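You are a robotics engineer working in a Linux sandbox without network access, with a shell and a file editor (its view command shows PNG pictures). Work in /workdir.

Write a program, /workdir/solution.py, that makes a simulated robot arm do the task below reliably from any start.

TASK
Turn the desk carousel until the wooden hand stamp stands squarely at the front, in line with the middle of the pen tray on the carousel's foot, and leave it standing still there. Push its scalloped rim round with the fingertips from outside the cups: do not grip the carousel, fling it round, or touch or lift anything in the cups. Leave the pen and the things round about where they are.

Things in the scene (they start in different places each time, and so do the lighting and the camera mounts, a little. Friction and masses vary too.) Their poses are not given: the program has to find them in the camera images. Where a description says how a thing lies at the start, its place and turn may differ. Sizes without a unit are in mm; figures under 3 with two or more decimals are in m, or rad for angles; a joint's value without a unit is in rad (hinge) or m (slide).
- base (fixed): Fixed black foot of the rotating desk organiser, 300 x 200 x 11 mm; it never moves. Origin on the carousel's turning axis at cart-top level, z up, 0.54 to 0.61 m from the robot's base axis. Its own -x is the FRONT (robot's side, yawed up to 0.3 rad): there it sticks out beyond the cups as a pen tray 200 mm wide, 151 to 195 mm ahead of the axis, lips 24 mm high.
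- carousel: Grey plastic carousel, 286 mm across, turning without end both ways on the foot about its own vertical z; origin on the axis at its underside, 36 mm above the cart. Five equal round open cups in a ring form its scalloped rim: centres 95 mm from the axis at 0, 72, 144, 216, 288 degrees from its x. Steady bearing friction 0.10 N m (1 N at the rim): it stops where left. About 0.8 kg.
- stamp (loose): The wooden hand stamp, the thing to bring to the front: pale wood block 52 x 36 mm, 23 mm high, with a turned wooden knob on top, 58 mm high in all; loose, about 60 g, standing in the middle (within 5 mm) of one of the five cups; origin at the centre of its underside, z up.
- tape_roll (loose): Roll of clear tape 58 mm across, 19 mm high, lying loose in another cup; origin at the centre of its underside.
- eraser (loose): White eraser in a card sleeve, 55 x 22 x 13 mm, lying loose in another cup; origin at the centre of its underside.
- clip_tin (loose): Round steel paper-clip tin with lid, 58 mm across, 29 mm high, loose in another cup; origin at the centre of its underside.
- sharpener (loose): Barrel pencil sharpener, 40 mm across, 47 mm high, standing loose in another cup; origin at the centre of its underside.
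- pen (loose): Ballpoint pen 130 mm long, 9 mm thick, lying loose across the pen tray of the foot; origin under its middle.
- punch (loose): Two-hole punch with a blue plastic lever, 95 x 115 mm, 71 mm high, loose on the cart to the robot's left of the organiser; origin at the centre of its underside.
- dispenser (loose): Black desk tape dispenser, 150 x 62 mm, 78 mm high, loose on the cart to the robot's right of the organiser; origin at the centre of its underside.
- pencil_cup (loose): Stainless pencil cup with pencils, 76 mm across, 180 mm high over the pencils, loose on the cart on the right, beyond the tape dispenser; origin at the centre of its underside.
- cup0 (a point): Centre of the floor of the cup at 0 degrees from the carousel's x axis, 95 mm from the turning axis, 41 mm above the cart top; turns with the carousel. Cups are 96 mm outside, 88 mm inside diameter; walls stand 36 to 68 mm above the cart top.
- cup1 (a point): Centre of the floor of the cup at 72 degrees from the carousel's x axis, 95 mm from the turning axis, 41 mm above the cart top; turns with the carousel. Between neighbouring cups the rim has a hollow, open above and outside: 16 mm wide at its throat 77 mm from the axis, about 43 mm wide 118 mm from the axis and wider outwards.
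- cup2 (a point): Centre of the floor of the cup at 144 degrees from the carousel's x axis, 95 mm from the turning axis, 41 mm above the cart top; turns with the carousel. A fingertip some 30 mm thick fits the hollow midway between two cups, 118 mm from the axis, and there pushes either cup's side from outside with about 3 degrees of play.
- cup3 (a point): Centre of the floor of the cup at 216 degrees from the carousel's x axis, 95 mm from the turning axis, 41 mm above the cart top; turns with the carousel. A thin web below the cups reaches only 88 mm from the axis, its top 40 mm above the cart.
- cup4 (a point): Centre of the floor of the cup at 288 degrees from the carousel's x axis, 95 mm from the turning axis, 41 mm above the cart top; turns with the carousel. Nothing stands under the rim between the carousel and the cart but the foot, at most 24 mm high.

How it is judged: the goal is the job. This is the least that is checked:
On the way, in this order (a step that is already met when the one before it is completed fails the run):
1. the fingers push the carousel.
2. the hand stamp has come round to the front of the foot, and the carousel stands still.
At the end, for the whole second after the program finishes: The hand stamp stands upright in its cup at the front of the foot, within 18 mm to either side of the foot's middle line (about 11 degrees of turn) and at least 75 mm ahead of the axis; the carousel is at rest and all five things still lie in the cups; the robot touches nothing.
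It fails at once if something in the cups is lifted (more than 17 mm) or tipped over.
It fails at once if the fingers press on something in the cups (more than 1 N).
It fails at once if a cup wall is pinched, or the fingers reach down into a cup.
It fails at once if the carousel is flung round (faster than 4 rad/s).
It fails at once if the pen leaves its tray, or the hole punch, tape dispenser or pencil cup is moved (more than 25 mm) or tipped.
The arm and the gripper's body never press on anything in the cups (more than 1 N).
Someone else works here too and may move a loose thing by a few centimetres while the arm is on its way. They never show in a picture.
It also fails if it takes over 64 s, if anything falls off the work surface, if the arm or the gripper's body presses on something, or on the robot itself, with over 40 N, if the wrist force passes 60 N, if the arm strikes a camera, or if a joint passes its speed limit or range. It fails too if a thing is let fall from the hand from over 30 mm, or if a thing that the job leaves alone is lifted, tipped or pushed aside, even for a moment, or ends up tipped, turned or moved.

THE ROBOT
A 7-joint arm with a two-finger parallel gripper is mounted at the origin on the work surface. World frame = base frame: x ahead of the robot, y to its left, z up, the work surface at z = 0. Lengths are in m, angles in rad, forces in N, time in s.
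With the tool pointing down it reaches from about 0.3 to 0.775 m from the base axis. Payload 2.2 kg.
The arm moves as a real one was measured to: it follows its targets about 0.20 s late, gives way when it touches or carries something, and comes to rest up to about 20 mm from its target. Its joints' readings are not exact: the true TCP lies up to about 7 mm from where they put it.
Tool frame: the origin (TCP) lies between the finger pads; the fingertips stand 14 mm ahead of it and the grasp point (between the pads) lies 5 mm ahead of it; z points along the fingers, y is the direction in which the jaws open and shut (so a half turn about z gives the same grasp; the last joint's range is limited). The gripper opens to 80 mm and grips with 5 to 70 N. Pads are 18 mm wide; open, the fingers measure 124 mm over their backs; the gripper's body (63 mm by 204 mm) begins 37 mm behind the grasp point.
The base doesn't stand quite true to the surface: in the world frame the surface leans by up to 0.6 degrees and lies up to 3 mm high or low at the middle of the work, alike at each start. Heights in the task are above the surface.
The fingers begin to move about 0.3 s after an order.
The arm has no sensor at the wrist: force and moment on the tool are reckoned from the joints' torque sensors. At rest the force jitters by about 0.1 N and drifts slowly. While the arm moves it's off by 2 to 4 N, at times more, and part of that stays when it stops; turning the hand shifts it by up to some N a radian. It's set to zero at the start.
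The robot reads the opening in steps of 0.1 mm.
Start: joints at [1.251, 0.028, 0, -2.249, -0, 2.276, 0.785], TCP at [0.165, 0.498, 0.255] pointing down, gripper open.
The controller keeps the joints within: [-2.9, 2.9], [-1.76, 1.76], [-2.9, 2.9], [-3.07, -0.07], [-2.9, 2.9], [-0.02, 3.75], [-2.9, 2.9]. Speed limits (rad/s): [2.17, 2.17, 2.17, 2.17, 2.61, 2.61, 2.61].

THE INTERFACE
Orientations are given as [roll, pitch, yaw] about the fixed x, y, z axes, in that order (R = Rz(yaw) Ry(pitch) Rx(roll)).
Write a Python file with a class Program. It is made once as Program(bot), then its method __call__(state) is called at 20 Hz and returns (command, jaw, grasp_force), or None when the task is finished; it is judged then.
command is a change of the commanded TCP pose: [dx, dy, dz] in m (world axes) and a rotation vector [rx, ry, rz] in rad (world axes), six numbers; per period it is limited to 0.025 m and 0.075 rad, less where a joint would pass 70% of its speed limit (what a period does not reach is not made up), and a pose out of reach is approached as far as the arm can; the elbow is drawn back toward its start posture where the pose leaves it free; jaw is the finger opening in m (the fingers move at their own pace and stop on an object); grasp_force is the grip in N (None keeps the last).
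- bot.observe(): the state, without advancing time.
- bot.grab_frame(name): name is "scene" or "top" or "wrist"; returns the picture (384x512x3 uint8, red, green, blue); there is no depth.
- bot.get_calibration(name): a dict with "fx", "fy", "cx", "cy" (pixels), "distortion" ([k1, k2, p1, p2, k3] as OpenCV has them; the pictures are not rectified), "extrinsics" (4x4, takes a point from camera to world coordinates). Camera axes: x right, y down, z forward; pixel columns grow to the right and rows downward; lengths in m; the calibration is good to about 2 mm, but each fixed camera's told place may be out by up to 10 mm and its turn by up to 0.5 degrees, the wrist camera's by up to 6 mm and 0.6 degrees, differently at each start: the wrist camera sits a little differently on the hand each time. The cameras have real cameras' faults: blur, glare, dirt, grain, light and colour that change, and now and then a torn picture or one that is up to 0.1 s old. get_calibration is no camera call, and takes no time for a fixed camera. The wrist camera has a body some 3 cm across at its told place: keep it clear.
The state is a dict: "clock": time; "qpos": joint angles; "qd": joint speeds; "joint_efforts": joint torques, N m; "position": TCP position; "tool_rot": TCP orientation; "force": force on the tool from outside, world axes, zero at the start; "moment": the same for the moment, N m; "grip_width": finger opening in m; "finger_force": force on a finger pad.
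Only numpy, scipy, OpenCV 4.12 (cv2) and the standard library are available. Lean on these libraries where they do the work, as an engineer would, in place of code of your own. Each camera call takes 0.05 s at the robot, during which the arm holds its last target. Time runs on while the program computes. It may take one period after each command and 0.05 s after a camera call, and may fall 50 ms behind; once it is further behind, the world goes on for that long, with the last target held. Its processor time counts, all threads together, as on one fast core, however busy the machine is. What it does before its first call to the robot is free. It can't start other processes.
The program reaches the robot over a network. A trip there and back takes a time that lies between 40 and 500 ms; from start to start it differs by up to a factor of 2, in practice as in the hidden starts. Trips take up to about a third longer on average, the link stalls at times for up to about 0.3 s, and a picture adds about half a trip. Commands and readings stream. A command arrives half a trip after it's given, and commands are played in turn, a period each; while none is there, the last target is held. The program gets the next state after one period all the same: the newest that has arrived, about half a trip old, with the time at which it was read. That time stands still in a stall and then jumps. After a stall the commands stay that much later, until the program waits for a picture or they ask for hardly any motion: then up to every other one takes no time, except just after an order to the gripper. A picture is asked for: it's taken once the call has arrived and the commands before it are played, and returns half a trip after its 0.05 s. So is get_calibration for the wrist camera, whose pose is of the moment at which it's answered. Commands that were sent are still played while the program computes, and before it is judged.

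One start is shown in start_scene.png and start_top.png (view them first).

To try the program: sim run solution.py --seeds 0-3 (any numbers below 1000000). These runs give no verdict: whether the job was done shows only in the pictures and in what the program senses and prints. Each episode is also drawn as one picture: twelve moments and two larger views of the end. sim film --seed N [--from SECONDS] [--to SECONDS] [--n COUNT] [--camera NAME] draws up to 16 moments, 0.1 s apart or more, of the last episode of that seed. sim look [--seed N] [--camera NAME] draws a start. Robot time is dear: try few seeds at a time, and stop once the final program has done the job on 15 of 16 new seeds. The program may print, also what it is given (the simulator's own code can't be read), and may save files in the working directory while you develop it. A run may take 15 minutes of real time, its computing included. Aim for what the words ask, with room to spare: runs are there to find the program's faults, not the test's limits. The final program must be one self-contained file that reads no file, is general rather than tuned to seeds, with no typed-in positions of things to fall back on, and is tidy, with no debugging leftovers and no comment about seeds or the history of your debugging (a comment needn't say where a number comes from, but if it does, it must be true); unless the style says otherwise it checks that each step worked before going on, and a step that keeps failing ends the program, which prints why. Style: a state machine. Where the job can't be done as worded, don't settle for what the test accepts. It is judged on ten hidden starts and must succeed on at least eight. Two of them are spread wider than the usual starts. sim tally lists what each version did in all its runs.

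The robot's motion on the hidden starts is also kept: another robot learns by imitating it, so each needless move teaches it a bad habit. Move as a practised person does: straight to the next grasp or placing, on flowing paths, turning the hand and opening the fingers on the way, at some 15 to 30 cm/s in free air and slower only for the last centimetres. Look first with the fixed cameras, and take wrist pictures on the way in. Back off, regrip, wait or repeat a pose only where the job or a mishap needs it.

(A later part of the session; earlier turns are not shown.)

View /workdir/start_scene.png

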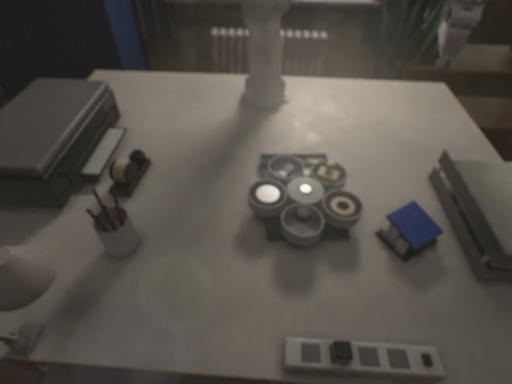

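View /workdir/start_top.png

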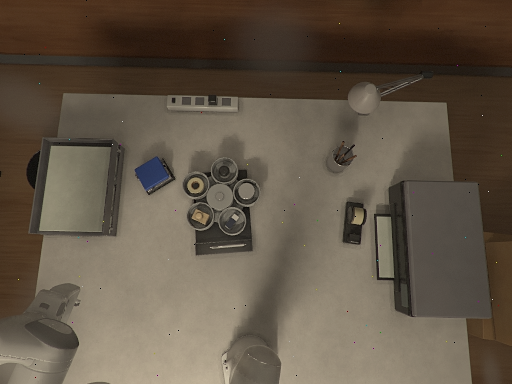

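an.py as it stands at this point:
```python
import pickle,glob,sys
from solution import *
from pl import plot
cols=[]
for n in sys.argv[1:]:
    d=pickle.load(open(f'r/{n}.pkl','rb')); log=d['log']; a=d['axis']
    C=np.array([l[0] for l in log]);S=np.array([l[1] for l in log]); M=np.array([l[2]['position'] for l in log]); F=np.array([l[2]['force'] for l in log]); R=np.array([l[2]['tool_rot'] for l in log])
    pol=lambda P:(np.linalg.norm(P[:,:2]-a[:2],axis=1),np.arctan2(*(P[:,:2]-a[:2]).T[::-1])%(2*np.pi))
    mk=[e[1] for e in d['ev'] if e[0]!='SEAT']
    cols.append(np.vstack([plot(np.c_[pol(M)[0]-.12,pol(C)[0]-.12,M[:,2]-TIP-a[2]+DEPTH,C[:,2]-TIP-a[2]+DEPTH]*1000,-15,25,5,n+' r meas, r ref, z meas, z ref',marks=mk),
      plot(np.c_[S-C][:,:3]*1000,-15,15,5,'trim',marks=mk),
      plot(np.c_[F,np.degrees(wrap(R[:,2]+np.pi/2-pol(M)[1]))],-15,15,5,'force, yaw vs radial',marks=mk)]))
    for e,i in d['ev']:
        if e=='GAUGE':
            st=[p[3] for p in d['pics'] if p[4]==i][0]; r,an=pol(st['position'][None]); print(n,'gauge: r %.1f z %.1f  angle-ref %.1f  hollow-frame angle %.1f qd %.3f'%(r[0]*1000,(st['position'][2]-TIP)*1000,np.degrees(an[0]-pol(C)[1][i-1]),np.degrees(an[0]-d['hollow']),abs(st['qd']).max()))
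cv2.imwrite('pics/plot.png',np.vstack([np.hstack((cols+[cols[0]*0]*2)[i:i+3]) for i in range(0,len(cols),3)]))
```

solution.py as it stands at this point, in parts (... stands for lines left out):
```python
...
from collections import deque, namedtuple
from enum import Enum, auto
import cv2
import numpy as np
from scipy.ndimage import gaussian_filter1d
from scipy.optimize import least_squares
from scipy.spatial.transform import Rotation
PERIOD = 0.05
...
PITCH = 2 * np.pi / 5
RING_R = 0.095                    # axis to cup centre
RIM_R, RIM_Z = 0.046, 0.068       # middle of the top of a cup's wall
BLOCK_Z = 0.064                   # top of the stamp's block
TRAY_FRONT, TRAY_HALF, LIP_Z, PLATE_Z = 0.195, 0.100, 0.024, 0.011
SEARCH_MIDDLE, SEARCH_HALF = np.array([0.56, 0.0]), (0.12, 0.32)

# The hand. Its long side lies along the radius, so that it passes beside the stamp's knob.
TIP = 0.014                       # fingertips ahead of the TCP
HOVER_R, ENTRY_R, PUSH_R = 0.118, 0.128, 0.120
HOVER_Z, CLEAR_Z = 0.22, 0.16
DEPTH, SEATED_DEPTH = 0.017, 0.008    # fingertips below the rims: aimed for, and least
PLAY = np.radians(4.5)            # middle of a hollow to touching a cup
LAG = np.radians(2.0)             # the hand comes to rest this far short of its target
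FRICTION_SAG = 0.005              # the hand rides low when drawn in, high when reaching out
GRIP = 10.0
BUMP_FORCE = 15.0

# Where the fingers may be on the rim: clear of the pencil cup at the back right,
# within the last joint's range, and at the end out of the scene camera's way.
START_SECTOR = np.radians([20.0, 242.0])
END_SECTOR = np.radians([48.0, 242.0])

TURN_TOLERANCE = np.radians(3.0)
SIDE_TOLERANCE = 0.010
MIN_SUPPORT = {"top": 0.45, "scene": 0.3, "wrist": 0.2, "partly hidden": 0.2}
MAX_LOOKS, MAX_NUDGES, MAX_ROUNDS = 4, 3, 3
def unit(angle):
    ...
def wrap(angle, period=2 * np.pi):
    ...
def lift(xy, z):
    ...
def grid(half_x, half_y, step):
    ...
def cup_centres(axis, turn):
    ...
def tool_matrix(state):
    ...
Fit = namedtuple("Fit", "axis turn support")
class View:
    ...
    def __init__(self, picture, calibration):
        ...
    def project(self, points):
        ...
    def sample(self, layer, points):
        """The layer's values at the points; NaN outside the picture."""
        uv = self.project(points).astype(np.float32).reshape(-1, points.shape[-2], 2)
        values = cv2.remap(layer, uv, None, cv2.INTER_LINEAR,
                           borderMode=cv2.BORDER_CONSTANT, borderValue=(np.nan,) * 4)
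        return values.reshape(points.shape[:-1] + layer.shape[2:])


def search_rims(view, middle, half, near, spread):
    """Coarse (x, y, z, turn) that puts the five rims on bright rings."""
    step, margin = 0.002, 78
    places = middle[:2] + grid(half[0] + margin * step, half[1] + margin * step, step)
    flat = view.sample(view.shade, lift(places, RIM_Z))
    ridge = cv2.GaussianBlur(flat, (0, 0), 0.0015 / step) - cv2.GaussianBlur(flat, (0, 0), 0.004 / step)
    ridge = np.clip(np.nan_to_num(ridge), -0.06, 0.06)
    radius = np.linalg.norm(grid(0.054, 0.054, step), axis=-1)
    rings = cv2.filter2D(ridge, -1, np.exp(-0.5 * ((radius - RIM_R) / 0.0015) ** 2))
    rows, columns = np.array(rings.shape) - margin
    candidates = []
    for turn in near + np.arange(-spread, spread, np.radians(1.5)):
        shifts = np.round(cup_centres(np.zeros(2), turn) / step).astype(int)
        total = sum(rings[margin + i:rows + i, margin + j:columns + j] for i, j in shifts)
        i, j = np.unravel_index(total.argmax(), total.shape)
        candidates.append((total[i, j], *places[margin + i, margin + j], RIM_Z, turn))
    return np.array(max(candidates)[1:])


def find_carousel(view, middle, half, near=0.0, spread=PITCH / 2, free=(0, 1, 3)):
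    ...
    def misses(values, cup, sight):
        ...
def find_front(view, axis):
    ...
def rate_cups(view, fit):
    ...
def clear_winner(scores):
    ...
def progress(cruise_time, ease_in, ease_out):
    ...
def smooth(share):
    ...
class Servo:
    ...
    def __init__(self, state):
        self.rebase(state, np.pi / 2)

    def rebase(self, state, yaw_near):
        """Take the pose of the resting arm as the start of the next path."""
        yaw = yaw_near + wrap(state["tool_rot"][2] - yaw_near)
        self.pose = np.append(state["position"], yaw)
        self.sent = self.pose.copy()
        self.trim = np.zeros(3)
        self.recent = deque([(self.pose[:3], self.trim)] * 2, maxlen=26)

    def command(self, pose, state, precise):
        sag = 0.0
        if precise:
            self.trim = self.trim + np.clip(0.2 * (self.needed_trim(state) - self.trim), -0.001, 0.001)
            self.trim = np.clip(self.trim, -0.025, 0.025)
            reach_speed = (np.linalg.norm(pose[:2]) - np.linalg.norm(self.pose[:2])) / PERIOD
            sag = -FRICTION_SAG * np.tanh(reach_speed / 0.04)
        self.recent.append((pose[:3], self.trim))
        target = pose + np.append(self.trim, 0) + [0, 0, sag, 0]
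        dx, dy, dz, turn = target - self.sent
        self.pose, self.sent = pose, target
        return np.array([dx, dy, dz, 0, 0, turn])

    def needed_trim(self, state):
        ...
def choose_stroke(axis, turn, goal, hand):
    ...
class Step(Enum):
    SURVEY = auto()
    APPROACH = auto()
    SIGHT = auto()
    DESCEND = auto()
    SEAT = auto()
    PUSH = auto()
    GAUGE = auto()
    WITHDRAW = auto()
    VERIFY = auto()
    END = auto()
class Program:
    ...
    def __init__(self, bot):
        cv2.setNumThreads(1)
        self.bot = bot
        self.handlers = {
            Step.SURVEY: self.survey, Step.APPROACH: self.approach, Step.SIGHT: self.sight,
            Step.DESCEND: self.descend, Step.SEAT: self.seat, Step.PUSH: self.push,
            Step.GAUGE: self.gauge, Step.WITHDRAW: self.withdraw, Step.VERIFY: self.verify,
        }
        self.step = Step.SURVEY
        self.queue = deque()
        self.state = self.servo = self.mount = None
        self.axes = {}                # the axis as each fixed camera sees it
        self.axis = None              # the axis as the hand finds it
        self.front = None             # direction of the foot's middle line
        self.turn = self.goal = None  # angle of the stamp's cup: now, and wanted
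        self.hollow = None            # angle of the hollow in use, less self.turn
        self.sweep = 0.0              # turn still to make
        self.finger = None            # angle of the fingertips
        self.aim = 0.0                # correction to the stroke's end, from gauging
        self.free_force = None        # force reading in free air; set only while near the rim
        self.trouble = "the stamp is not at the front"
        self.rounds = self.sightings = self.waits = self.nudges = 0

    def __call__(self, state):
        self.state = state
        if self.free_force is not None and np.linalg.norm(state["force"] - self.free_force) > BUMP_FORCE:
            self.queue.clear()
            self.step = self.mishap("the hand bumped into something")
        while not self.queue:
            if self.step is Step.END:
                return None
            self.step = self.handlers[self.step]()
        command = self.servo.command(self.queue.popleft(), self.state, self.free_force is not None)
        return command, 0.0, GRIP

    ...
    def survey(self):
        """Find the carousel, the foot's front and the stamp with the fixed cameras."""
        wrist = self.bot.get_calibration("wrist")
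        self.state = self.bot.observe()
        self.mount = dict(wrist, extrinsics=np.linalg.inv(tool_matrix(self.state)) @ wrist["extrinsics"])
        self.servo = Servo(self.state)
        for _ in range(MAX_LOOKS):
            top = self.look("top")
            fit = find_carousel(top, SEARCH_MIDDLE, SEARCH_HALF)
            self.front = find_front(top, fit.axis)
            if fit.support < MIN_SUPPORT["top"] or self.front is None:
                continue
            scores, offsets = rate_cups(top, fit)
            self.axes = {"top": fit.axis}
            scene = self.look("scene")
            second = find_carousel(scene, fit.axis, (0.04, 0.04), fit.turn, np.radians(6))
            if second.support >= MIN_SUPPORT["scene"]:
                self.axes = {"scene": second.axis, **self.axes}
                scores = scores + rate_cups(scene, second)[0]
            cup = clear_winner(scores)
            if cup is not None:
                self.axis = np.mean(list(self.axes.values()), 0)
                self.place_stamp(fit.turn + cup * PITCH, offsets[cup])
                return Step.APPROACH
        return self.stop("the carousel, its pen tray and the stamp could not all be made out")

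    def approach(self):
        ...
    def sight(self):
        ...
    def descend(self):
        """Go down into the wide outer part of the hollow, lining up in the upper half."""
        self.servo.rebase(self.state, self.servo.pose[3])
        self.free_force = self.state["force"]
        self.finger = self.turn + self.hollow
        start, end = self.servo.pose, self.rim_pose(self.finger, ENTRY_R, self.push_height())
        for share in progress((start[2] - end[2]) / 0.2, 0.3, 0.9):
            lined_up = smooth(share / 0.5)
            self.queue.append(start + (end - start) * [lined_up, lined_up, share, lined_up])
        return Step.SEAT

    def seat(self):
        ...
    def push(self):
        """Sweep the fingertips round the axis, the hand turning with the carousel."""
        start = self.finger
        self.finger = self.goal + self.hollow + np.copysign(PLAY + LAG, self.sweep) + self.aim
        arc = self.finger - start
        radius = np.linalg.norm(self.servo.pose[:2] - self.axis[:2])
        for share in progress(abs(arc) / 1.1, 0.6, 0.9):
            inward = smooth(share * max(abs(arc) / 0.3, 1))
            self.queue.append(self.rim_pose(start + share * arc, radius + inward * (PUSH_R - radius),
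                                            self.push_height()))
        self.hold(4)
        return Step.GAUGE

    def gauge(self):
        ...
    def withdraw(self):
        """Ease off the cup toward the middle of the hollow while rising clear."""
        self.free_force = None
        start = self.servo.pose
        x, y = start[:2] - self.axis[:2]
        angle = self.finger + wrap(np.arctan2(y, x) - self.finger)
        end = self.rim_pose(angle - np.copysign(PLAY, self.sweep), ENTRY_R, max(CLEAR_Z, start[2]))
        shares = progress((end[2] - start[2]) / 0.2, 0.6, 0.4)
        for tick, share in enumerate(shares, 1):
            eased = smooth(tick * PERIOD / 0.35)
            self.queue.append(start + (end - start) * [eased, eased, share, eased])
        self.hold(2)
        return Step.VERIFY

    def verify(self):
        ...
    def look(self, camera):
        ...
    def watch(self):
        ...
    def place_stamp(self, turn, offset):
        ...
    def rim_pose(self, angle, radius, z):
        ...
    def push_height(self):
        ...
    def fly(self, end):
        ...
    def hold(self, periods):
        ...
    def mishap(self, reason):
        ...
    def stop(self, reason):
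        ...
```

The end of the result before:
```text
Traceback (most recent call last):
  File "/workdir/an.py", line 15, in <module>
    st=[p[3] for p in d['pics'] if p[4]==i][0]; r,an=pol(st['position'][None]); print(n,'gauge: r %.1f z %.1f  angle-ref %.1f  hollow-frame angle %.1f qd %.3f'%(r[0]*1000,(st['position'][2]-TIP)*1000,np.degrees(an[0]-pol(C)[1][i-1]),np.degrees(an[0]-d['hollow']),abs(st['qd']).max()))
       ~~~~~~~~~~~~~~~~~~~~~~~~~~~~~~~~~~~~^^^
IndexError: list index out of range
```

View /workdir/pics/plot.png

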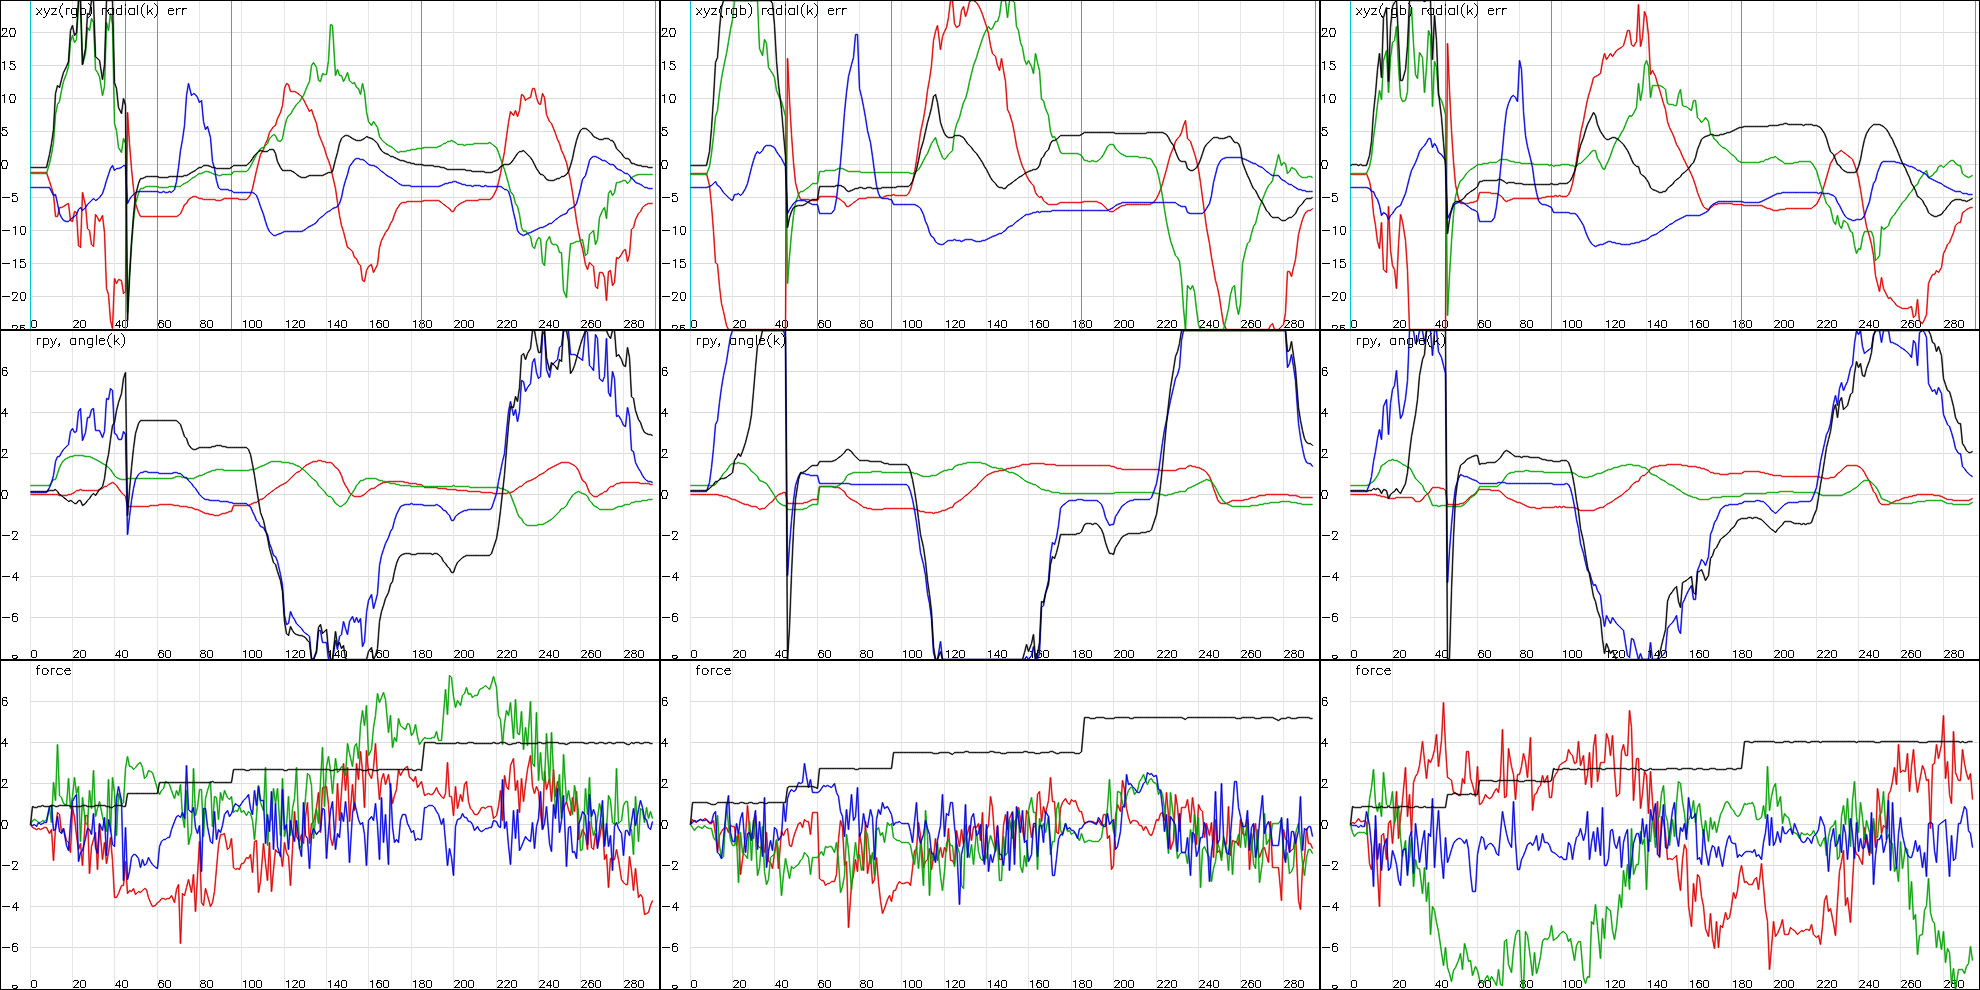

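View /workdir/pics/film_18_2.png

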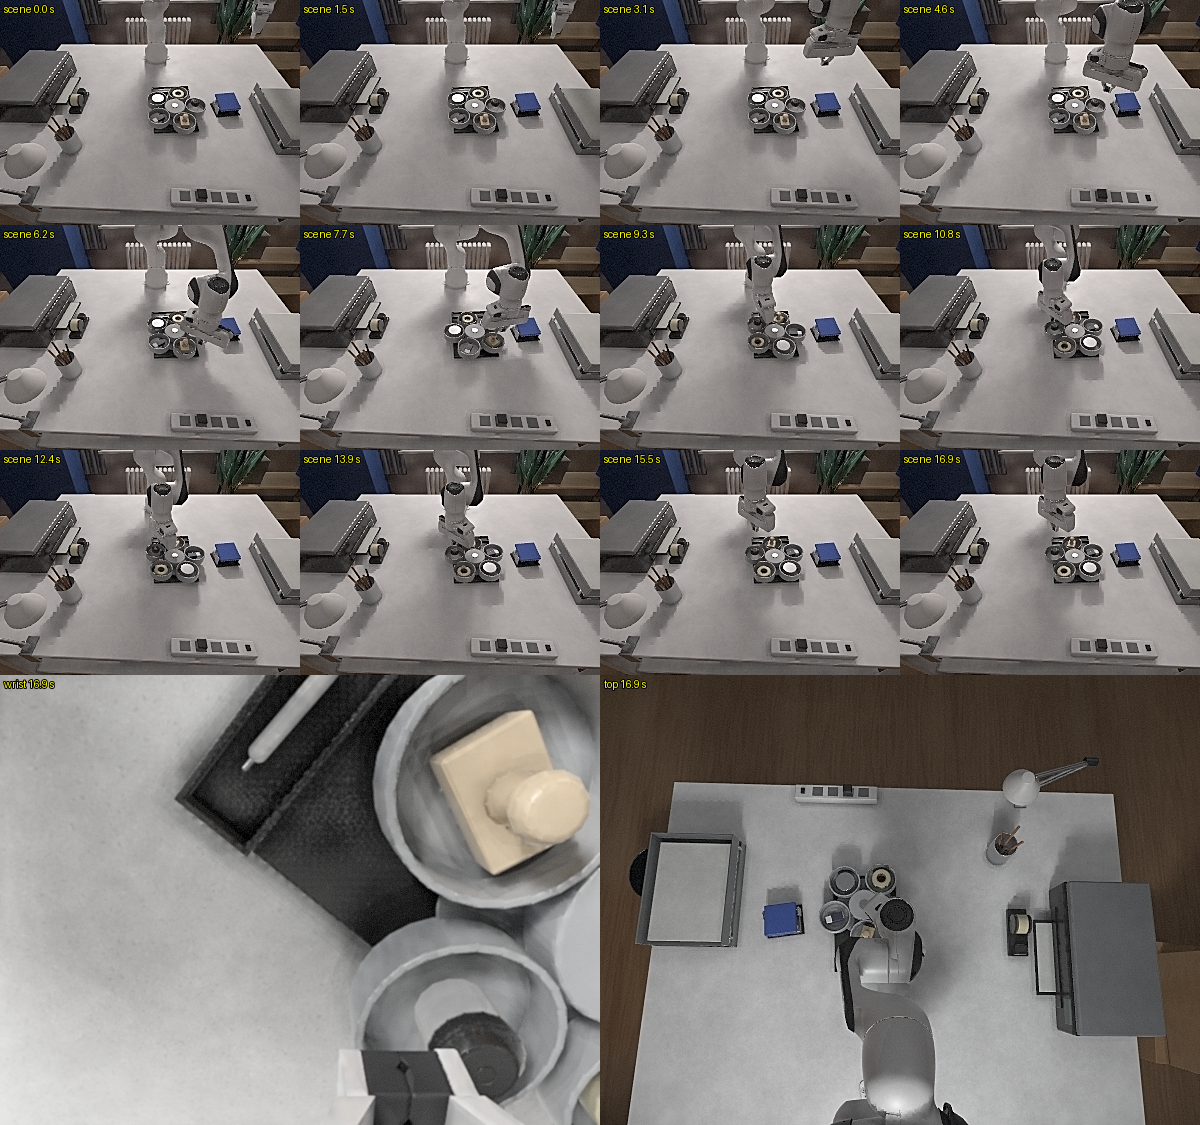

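```bash
cd /workdir; sed -i "s/if p\[4\]==i\]/if p[4] in (i,i-1)]/" an.py; python3 an.py 342971 320610 335595
```

View /workdir/pics/plot.png

```text
342971 gauge: r 123.4 z 55.1  angle-ref -4.3  hollow-frame angle 194.2 qd 0.019
342971 gauge: r 123.0 z 55.1  angle-ref -2.6  hollow-frame angle 198.9 qd 0.028
320610 gauge: r 118.0 z 52.6  angle-ref -0.0  hollow-frame angle 191.2 qd 0.076
320610 gauge: r 120.8 z 50.6  angle-ref -4.6  hollow-frame angle 206.0 qd 0.035
320610 gauge: r 119.5 z 54.8  angle-ref 0.5  hollow-frame angle 192.7 qd 0.023
320610 gauge: r 120.8 z 51.0  angle-ref -4.7  hollow-frame angle 204.8 qd 0.016
335595 gauge: r 126.6 z 52.7  angle-ref 6.1  hollow-frame angle 195.8 qd 0.017
335595 gauge: r 115.6 z 46.9  angle-ref 3.8  hollow-frame angle 177.1 qd 0.031
335595 gauge: r 122.3 z 55.5  angle-ref -1.0  hollow-frame angle 192.2 qd 0.011
```

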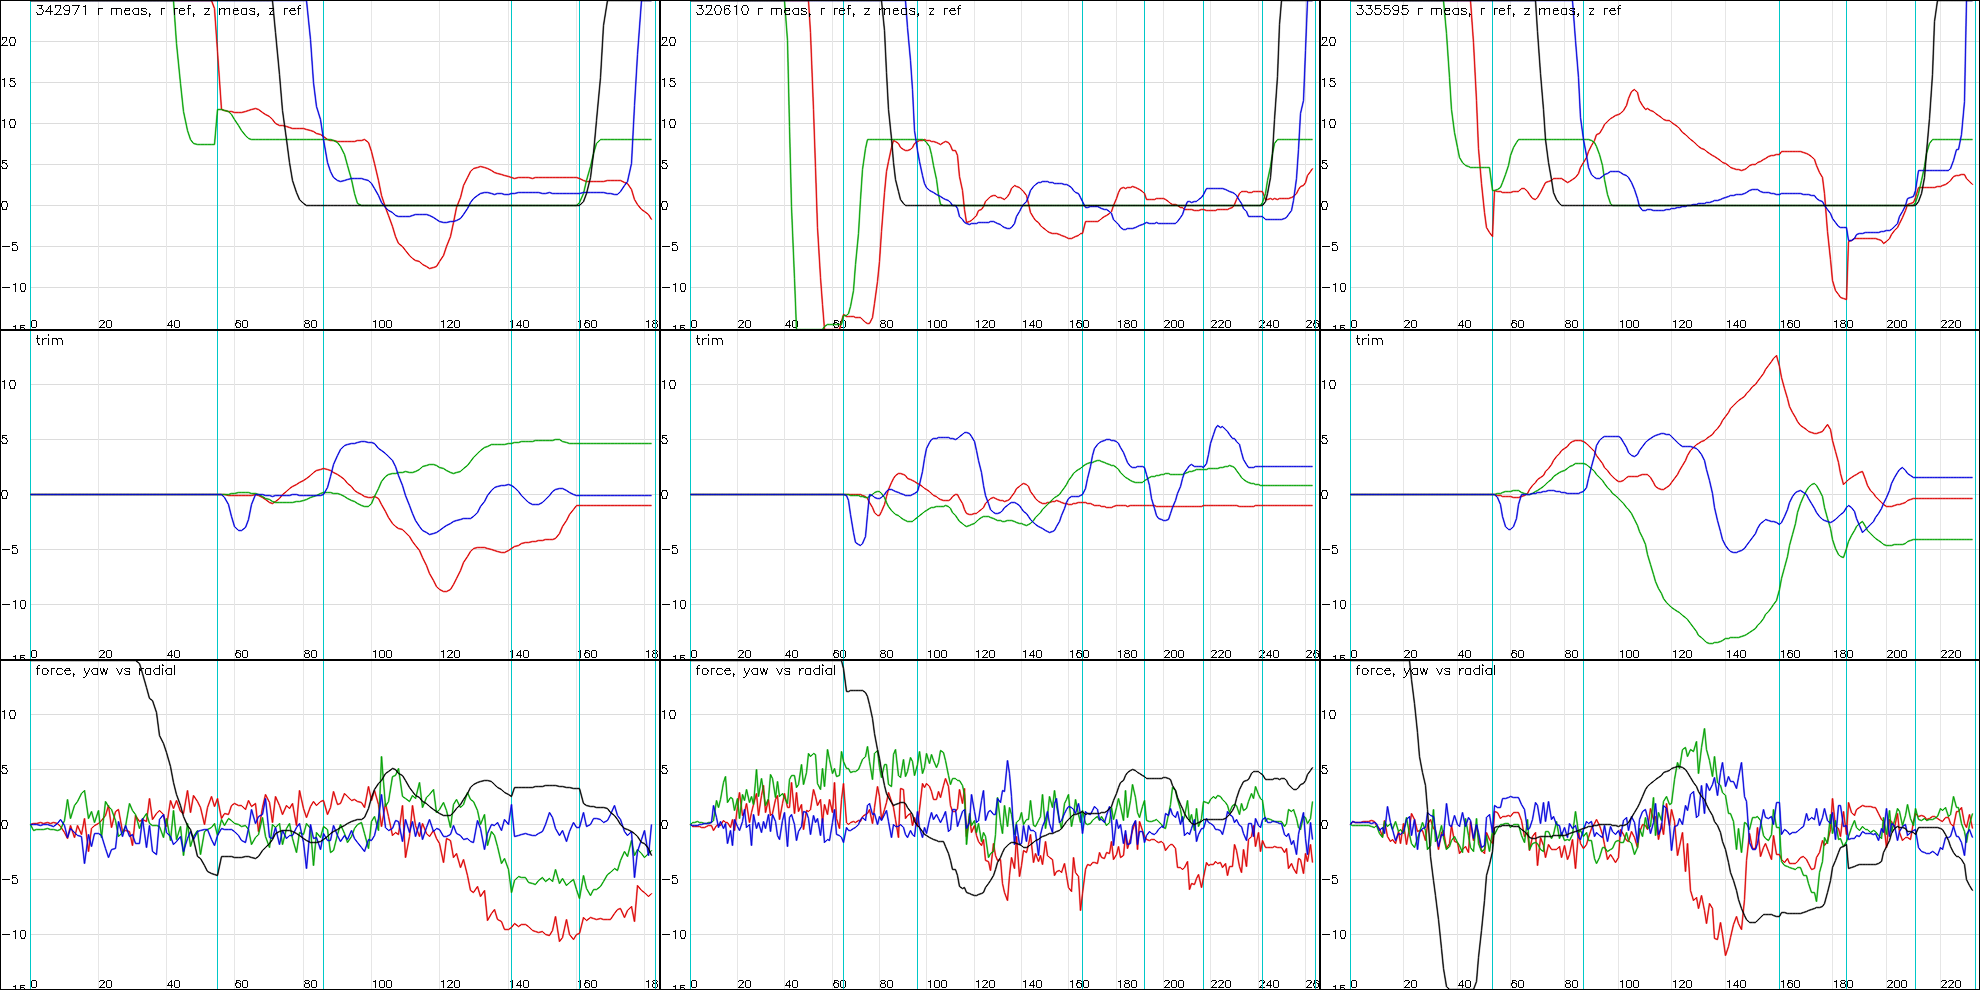

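```bash
cd /workdir; cat > t4.py <<'E'
import pickle,glob
from solution import *
L=[]
for f in sorted(glob.glob('d/*.pkl')):
    d=pickle.load(open(f,'rb')); im=d['wrist'][0][...,::-1].astype(float); im=np.clip(im*150/np.median(im[280:]),0,255).astype(np.uint8)
    v=View(d['wrist'][0],d['wrist_cal']); T=tool_matrix(d['st']); w=d['st']['grip_width']/2
    P=np.array([[.009,w,.014],[.009,-w,.014]])@T[:3,:3].T+T[:3,3]
    o=cv2.resize(im[284:],None,fx=2,fy=2,interpolation=cv2.INTER_CUBIC)
    for u,vv in v.project(P): cv2.drawMarker(o,(int(2*u),int(2*(vv-284))),(0,0,255))
    L.append(o)
cv2.imwrite('pics/w.png',np.vstack([np.hstack(L[i:i+2]) for i in range(0,12,2)]))
E
python3 t4.py
```

View /workdir/pics/w.png

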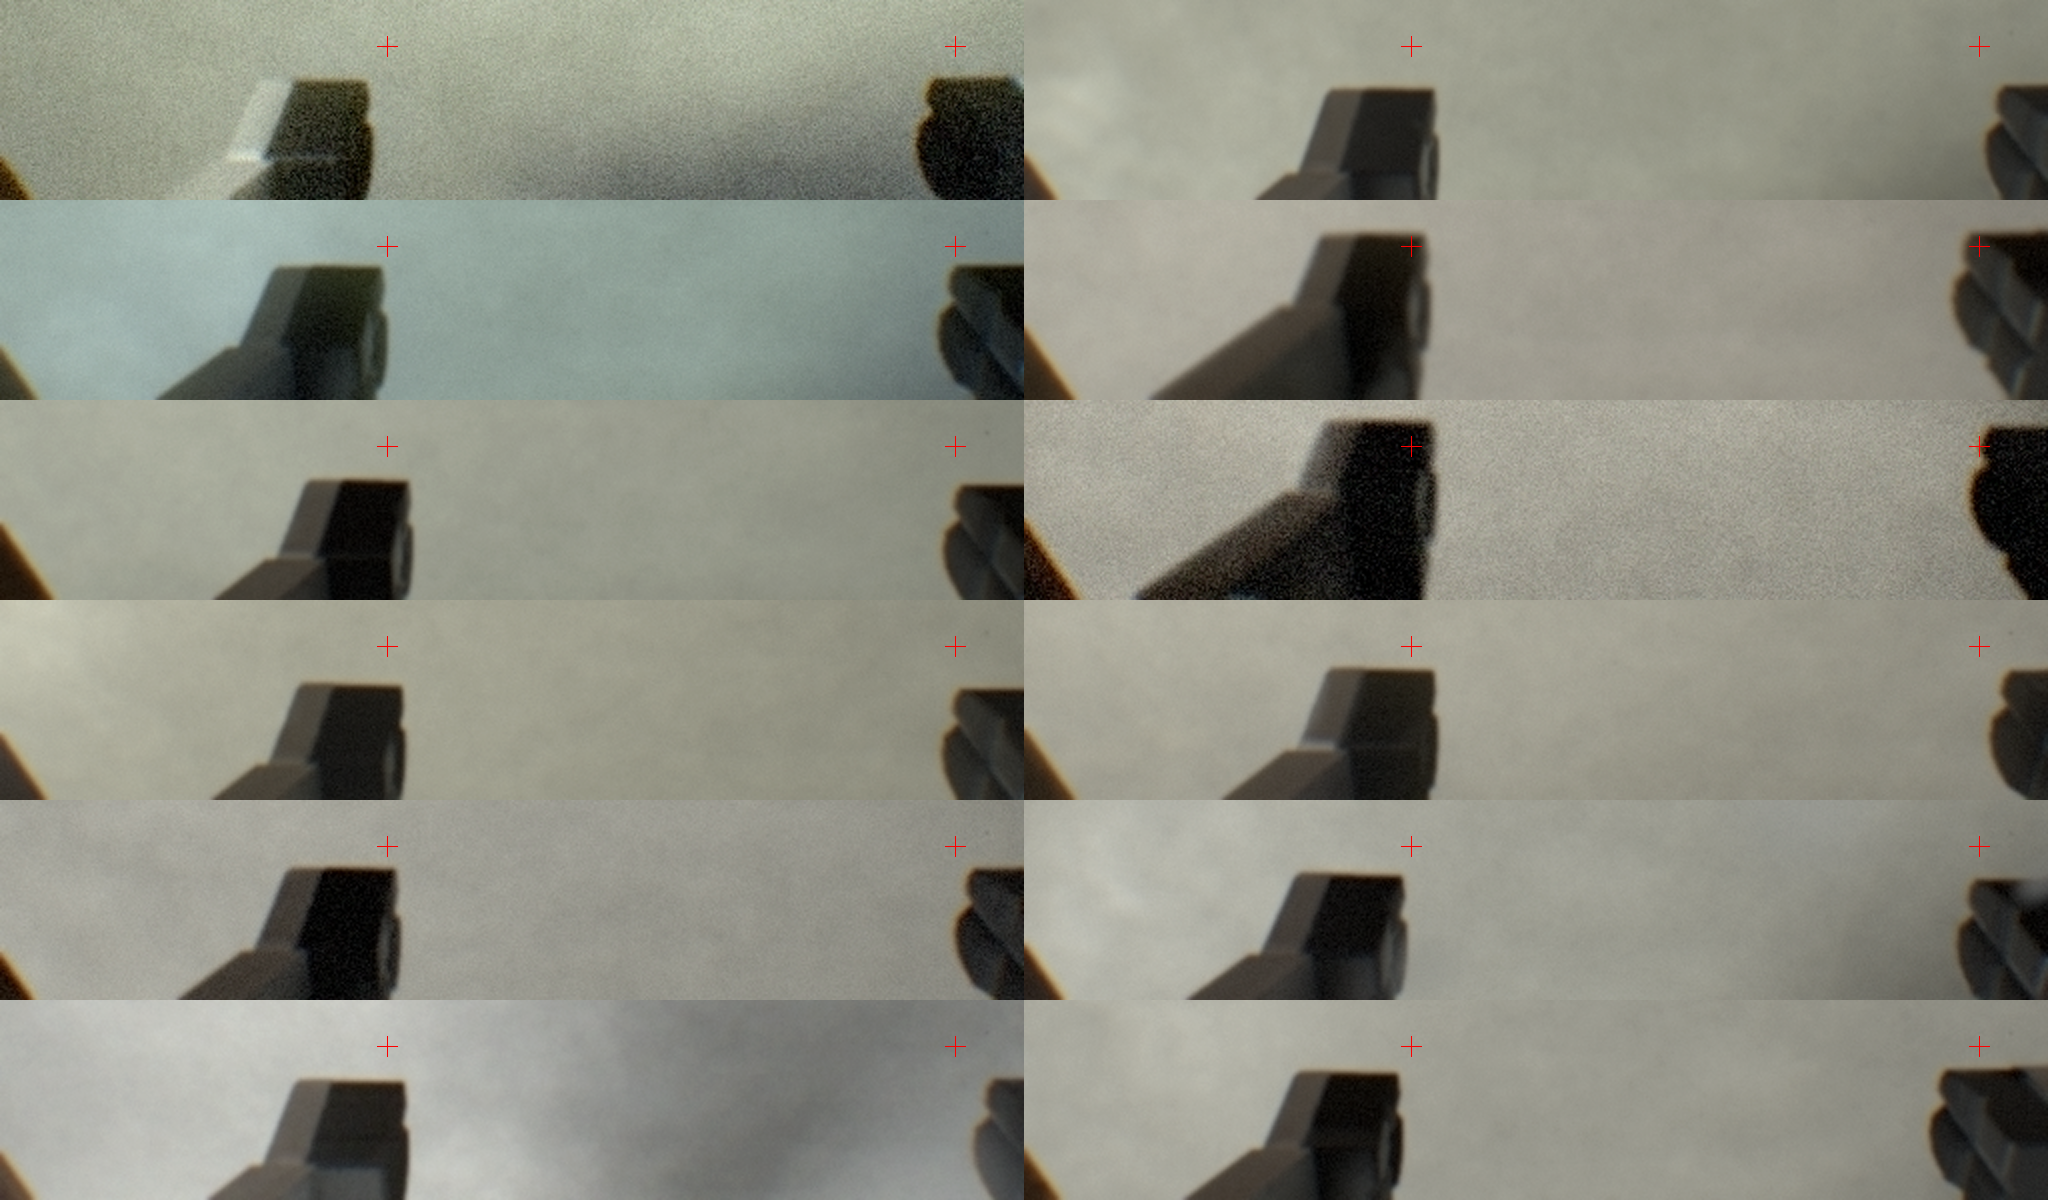

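```bash
cd /workdir; python3 - <<'E'
s=open('solution.py').read()
s=s.replace('''def search_rims(''','''def true_mount(picture, mount, opening):
    """The wrist camera's calibration in the tool frame, its place corrected by the open fingertips.

    Their inner corners show dark against the cart. If they are unclear, `mount` is returned.
    """
    view = View(picture, mount)
    corners = np.array([[TIP_CORNER[0], side * opening / 2, TIP_CORNER[1]] for side in (-1, 1)])
    patches = cv2.blur(view.shade, (9, 9))
    du, dv = np.meshgrid(np.arange(-32, 33), np.arange(-32, 33))
    seen = []
    for (u, v), out in zip(np.round(view.project(corners)).astype(int), (-1, 1)):
        def patch(right, down):
            return patches[np.clip(v + dv + down, 0, len(patches) - 1),
                           np.clip(u + du + right, 0, patches.shape[1] - 1)]
        finger = patch(5 * out, 5)
        contrast = patch(5 * out, -5) + patch(-5 * out, 5) - patch(-5 * out, -5) - finger
        best = contrast.argmax()
        if contrast.flat[best] < 0.15:
            return mount
        seen.append((u + du.flat[best], v + dv.flat[best]))
    fit = least_squares(lambda shift: (view.project(corners - shift) - seen).ravel(), np.zeros(3), x_scale=0.001)
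    if np.abs(fit.fun).max() > 4 or np.linalg.norm(fit.x) > 0.01:
        return mount
    pose = view.pose.copy()
    pose[:3, 3] += fit.x
    return dict(mount, extrinsics=pose)


def search_rims(''').replace("HOVER_R, ENTRY_R","TIP_CORNER = (0.008, 0.013)       # tool x and z of a fingertip's rounded corner\nHOVER_R, ENTRY_R",1)
open('solution.py','w').write(s)
E
cat > t5.py <<'E'
import pickle,glob
from solution import *
np.set_printoptions(precision=1,suppress=True,linewidth=200)
def mnt(cal,st): return dict(cal,extrinsics=np.linalg.inv(tool_matrix(st))@cal['extrinsics'])
D=[];L=[]
for f in sorted(glob.glob('d/*.pkl')):
    d=pickle.load(open(f,'rb')); m=mnt(d['wrist_cal'],d['st']); t=true_mount(d['wrist'][0],m,d['st']['grip_width'])
    D.append((t['extrinsics']-m['extrinsics'])[:3,3]*1000); print(f,D[-1],np.linalg.norm(D[-1]).round(1))
    im=d['wrist'][0][...,::-1].astype(float); im=np.clip(im*150/np.median(im[280:]),0,255).astype(np.uint8)
    o=cv2.resize(im[284:],None,fx=2,fy=2,interpolation=cv2.INTER_CUBIC); w=d['st']['grip_width']/2
    for u,vv in View(d['wrist'][0],t).project(np.array([[.008,w,.013],[.008,-w,.013]])): cv2.drawMarker(o,(int(2*u),int(2*(vv-284))),(0,0,255))
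    L.append(o)
cv2.imwrite('pics/w.png',np.vstack([np.hstack(L[i:i+2]) for i in range(0,12,2)]))
print(np.mean(D,0),np.std(D,0))
for f in sorted(glob.glob('m/*.pkl')):
    log,pics,a,th=pickle.load(open(f,'rb')); m=mnt(pics[0][2],pics[0][4]); t=true_mount(pics[0][1],m,pics[0][3]['grip_width']); print(f,(t['extrinsics']-m['extrinsics'])[:3,3]*1000)
    for i in (3,7):
        for mm in (m,t):
            v=View(pics[i][1],dict(mm,extrinsics=tool_matrix(pics[i][4])@mm['extrinsics'])); F=find_carousel(v,a,(.03,.03),th,.05,free=(0,1,2,3)); print('   ',F.axis*1000,'%.1f %.2f'%(np.degrees(F.turn),F.support),end='')
        print()
E
python3 t5.py
```

View /workdir/pics/w.png

```text
d/p0.pkl [ 4.5  3.1 -0.6] 5.5
d/p1.pkl [ 4.8 -2.9  0.8] 5.6
d/p3163240.pkl [1.  1.  0.6] 1.5
d/p3224949.pkl [ 0.2 -0.8 -5.8] 5.9
d/p3275299.pkl [ 5.7 -1.9 -1.5] 6.2
d/p3325910.pkl [-1.9 -2.2 -4.8] 5.6
d/p3355958.pkl [ 6.  -1.4 -0.9] 6.3
d/p3356192.pkl [ 1.7 -3.   0.8] 3.5
d/p3481605.pkl [ 0.9 -0.9  1.3] 1.8
d/p3545469.pkl [0. 0. 0.] 0.0
d/p3580160.pkl [ 1.5 -2.7  3.1] 4.4
d/p3598536.pkl [ 5.6  3.1 -3.7] 7.4
[ 2.5 -0.7 -0.9] [2.6 2.  2.5]
m/5095.pkl [ 4.5  3.1 -0.6]
    [518.6 -28.6  72.2] 62.0 0.34    [523.7 -30.8  72.7] 61.9 0.34
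    [522.3 -36.   70.8] 62.1 0.19    [519.3 -31.4  71.4] 62.1 0.19
m/5356.pkl [ 6.  -1.4 -0.9]
    [525.2  91.4  67.7] 21.7 0.40    [531.2  89.6  68.6] 21.7 0.40
    [532.   88.1  75.3] 21.4 0.15    [527.8  92.9  76.5] 21.5 0.15
m/5933.pkl [ 4.8 -2.8  0.8]
    [586.5 -15.3  68.8] 15.9 0.38    [592.  -15.9  68.1] 15.8 0.38
    [594.6 -14.9  72.9] 16.7 0.13    [590.2 -11.3  72.2] 16.8 0.14
```

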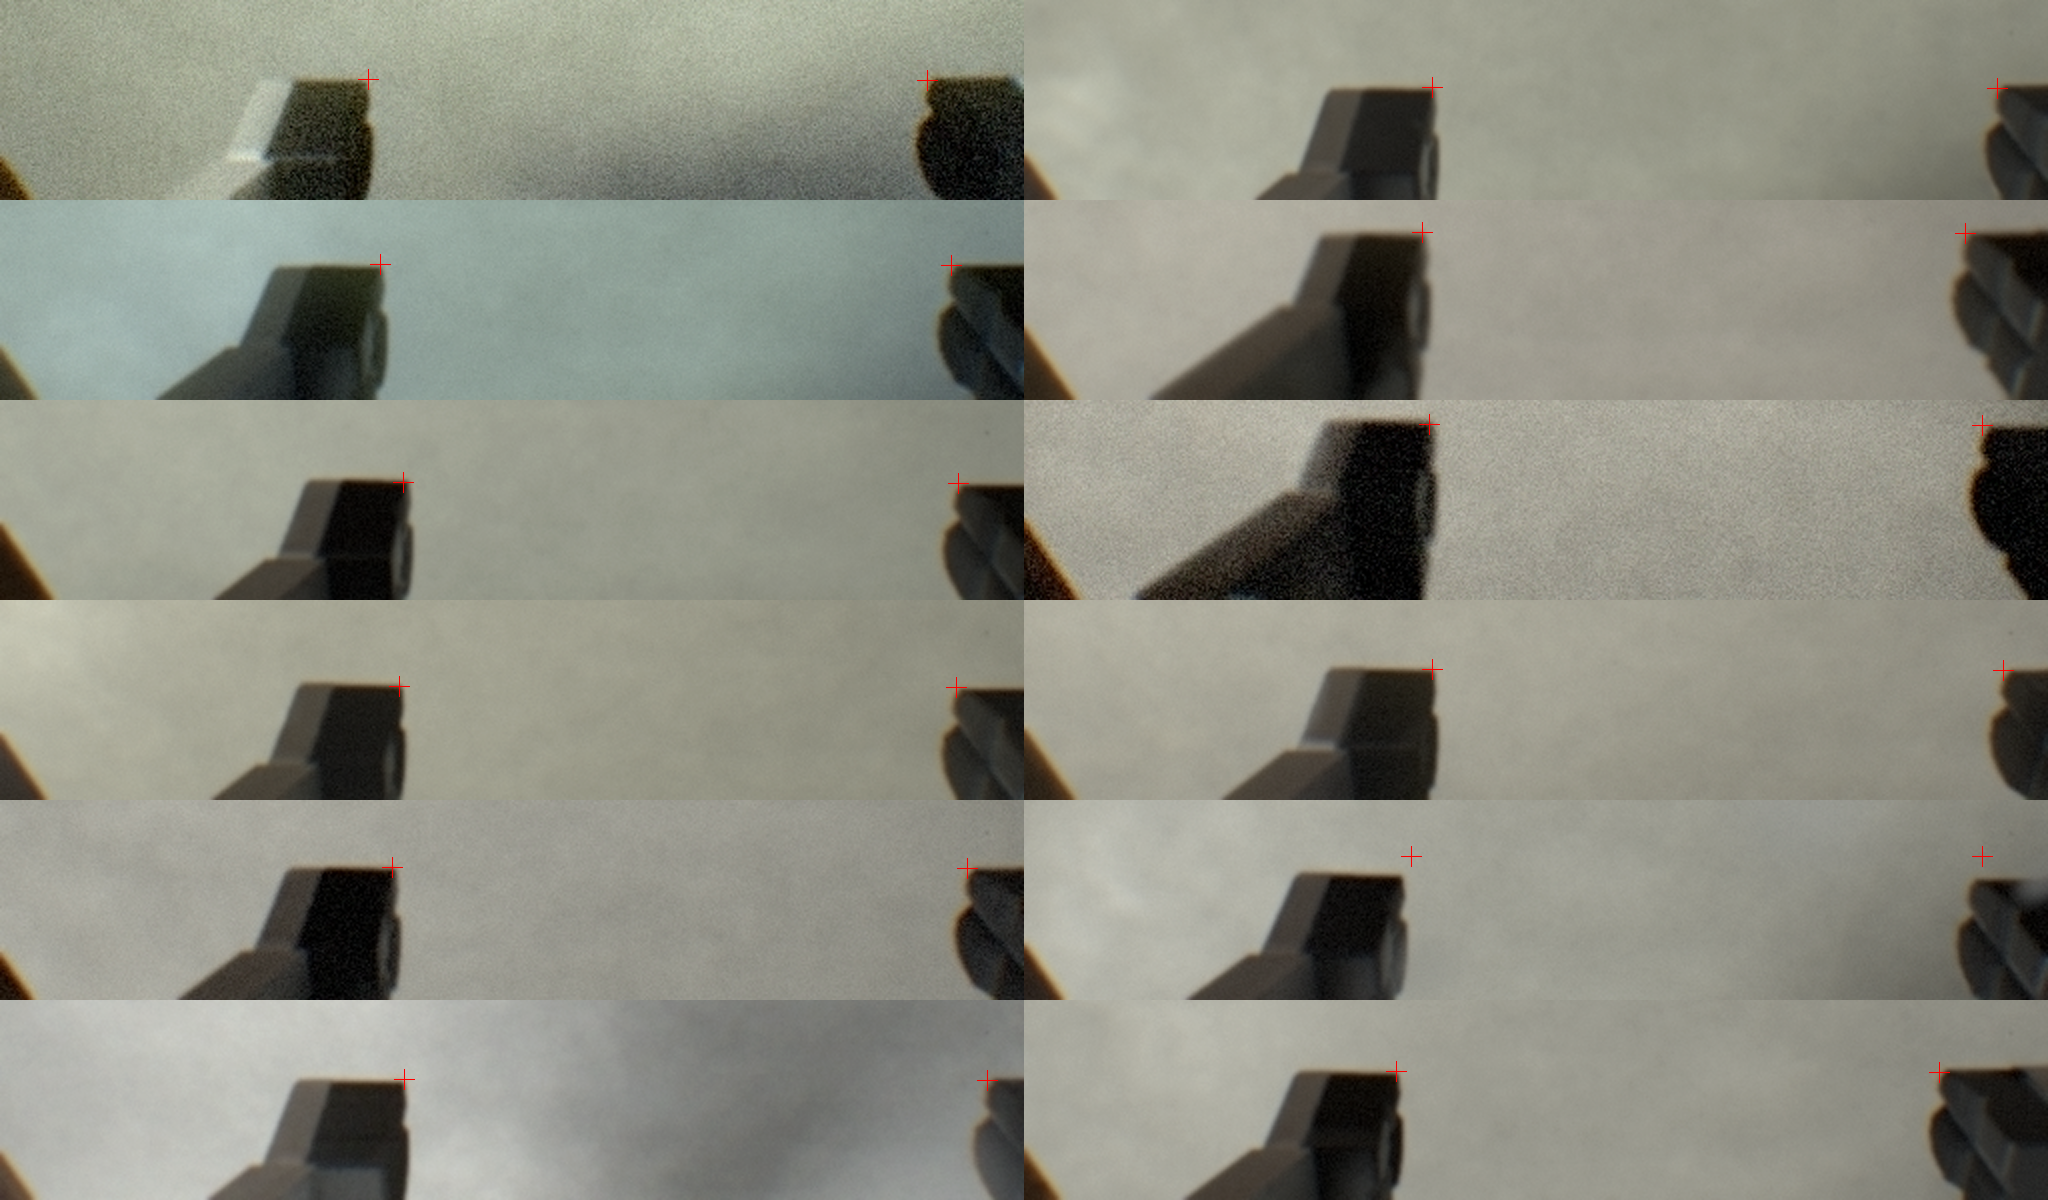

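```bash
cd /workdir; python3 - <<'E'
s=open('solution.py').read()
def rep(a,b):
    global s
    assert s.count(a)==1,a
    s=s.replace(a,b)
rep("TIP_CORNER = (0.008, 0.013)","TIP_CORNER = (0.006, 0.013)")
rep('''        finger = patch(5 * out, 5)
        contrast = patch(5 * out, -5) + patch(-5 * out, 5) - patch(-5 * out, -5) - finger
''','''        around = [patch(5 * out, -5), patch(-5 * out, -5), patch(-5 * out, 5)]
        contrast = np.min(around, 0) - patch(5 * out, 5)
''')
rep("HOVER_R, ENTRY_R, PUSH_R = 0.118, 0.128, 0.120","HOVER_R, PUSH_R = 0.118, 0.126")
rep("PLAY = np.radians(4.5) ","PLAY = np.radians(4.0) ")
rep("BUMP_FORCE = 15.0","BUMP_FORCE = 22.0")
rep('''    def command(self, pose, state, precise):
        sag = 0.0
        if precise:
            self.trim = self.trim + np.clip(0.2 * (self.needed_trim(state) - self.trim), -0.001, 0.001)
            self.trim = np.clip(self.trim, -0.025, 0.025)
''','''    def command(self, pose, state):
        change = np.clip(0.2 * (self.needed_trim(state) - self.trim), -0.001, 0.001)
        self.trim = np.clip(self.trim + change * self.trimmed, -0.025, 0.025)
        sag = 0.0
        if self.trimmed == HEIGHT_ONLY:
''')
rep('''        self.rebase(state, np.pi / 2)
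''','''        self.trimmed = NO_AXES
        self.rebase(state, np.pi / 2)
''')
rep("GRIP = 10.0\n","NO_AXES, HEIGHT_ONLY, ALL_AXES = (0, 0, 0), (0, 0, 1), (1, 1, 1)\nGRIP = 10.0\n")
rep('''        command = self.servo.command(self.queue.popleft(), self.state, self.free_force is not None)
        return command, 0.0, GRIP''','''        return self.servo.command(self.queue.popleft(), self.state), 0.0, GRIP''')
rep('''        self.mount = dict(wrist, extrinsics=np.linalg.inv(tool_matrix(self.state)) @ wrist["extrinsics"])
''','''        told = dict(wrist, extrinsics=np.linalg.inv(tool_matrix(self.state)) @ wrist["extrinsics"])
        self.mount = true_mount(self.bot.grab_frame("wrist"), told, self.state["grip_width"])
''')
rep('''        self.free_force = self.state["force"]
''','''        self.servo.trimmed = ALL_AXES
        self.free_force = self.state["force"]
''')
rep("self.rim_pose(self.finger, ENTRY_R, self.push_height())","self.rim_pose(self.finger, PUSH_R, self.push_height())")
rep('''        start = self.finger
''','''        # Sideways trim would only press against the friction of the cup's wall.
        self.servo.trimmed = HEIGHT_ONLY
        start = self.finger
''')
rep('''        radius = np.linalg.norm(self.servo.pose[:2] - self.axis[:2])
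        for share in progress(abs(arc) / 1.1, 0.6, 0.9):
            inward = smooth(share * max(abs(arc) / 0.3, 1))
            self.queue.append(self.rim_pose(start + share * arc, radius + inward * (PUSH_R - radius),
                                            self.push_height()))
''','''        for share in progress(abs(arc) / 1.1, 0.6, 0.9):
            self.queue.append(self.rim_pose(start + share * arc, PUSH_R, self.push_height()))
''')
rep('''        self.free_force = None
        start''','''        self.servo.trimmed = NO_AXES
        self.free_force = None
        start''')
rep("np.copysign(PLAY, self.sweep), ENTRY_R, max","np.copysign(PLAY + LAG, self.sweep), PUSH_R + 0.002, max")
open('solution.py','w').write(s)
E
sed -i 's/\[.008,w,.013\],\[.008,-w/[.006,w,.013],[.006,-w/' t5.py; python3 t5.py
python3 - <<'E'
import pickle,numpy as np
np.set_printoptions(precision=3,suppress=True)
for n in '342971 320610 335595'.split():
    d=pickle.load(open(f'/workdir/r/{n}.pkl','rb'))
    print([p[3]['qd'] for p in d['pics'] if p[0]=='wrist'])
E
```

```text
d/p0.pkl [ 2.4  3.3 -0.2] 4.1
d/p1.pkl [ 2.8 -2.9  0.8] 4.1
d/p3163240.pkl [-0.8  1.   0.7] 1.4
d/p3224949.pkl [-1.6 -0.5 -5.3] 5.6
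d/p3275299.pkl [ 3.9 -1.9 -1.4] 4.6
d/p3325910.pkl [-4.  -2.2 -4.4] 6.4
d/p3355958.pkl [ 4.2 -1.4 -0.9] 4.5
d/p3356192.pkl [-0.2 -3.   0.8] 3.1
d/p3481605.pkl [-0.8 -0.9  1.4] 1.9
d/p3545469.pkl [0.7 1.5 1.2] 2.1
d/p3580160.pkl [-0.9 -2.6  3.8] 4.7
d/p3598536.pkl [ 3.6  3.1 -3.7] 6.0
[ 0.8 -0.5 -0.6] [2.5 2.2 2.6]
m/5095.pkl [ 2.4  3.3 -0.2]
    [518.6 -28.6  72.2] 62.0 0.34    [521.6 -31.4  72.4] 61.9 0.34
    [522.3 -36.   70.8] 62.1 0.19    [521.3 -32.   71. ] 62.2 0.20
m/5356.pkl [ 4.2 -1.4 -0.9]
    [525.2  91.4  67.7] 21.7 0.40    [529.5  90.5  68.6] 21.7 0.40
    [532.   88.1  75.3] 21.4 0.15    [528.5  91.4  77. ] 21.4 0.15
m/5933.pkl [ 2.8 -2.8  0.8]
    [586.5 -15.3  68.8] 15.9 0.38    [590.4 -14.7  68. ] 15.9 0.38
    [594.6 -14.9  72.9] 16.7 0.13    [590.9 -13.4  72.3] 16.6 0.13
[array([-0.088,  0.001,  0.093,  0.005,  0.002, -0.001, -0.   ])]
[array([-0.153,  0.013,  0.152,  0.   ,  0.014, -0.001, -0.017]), array([-0.001, -0.001,  0.003,  0.001,  0.001, -0.001,  0.   ])]
[array([-0.049,  0.   ,  0.049,  0.007, -0.001, -0.003,  0.01 ])]
```

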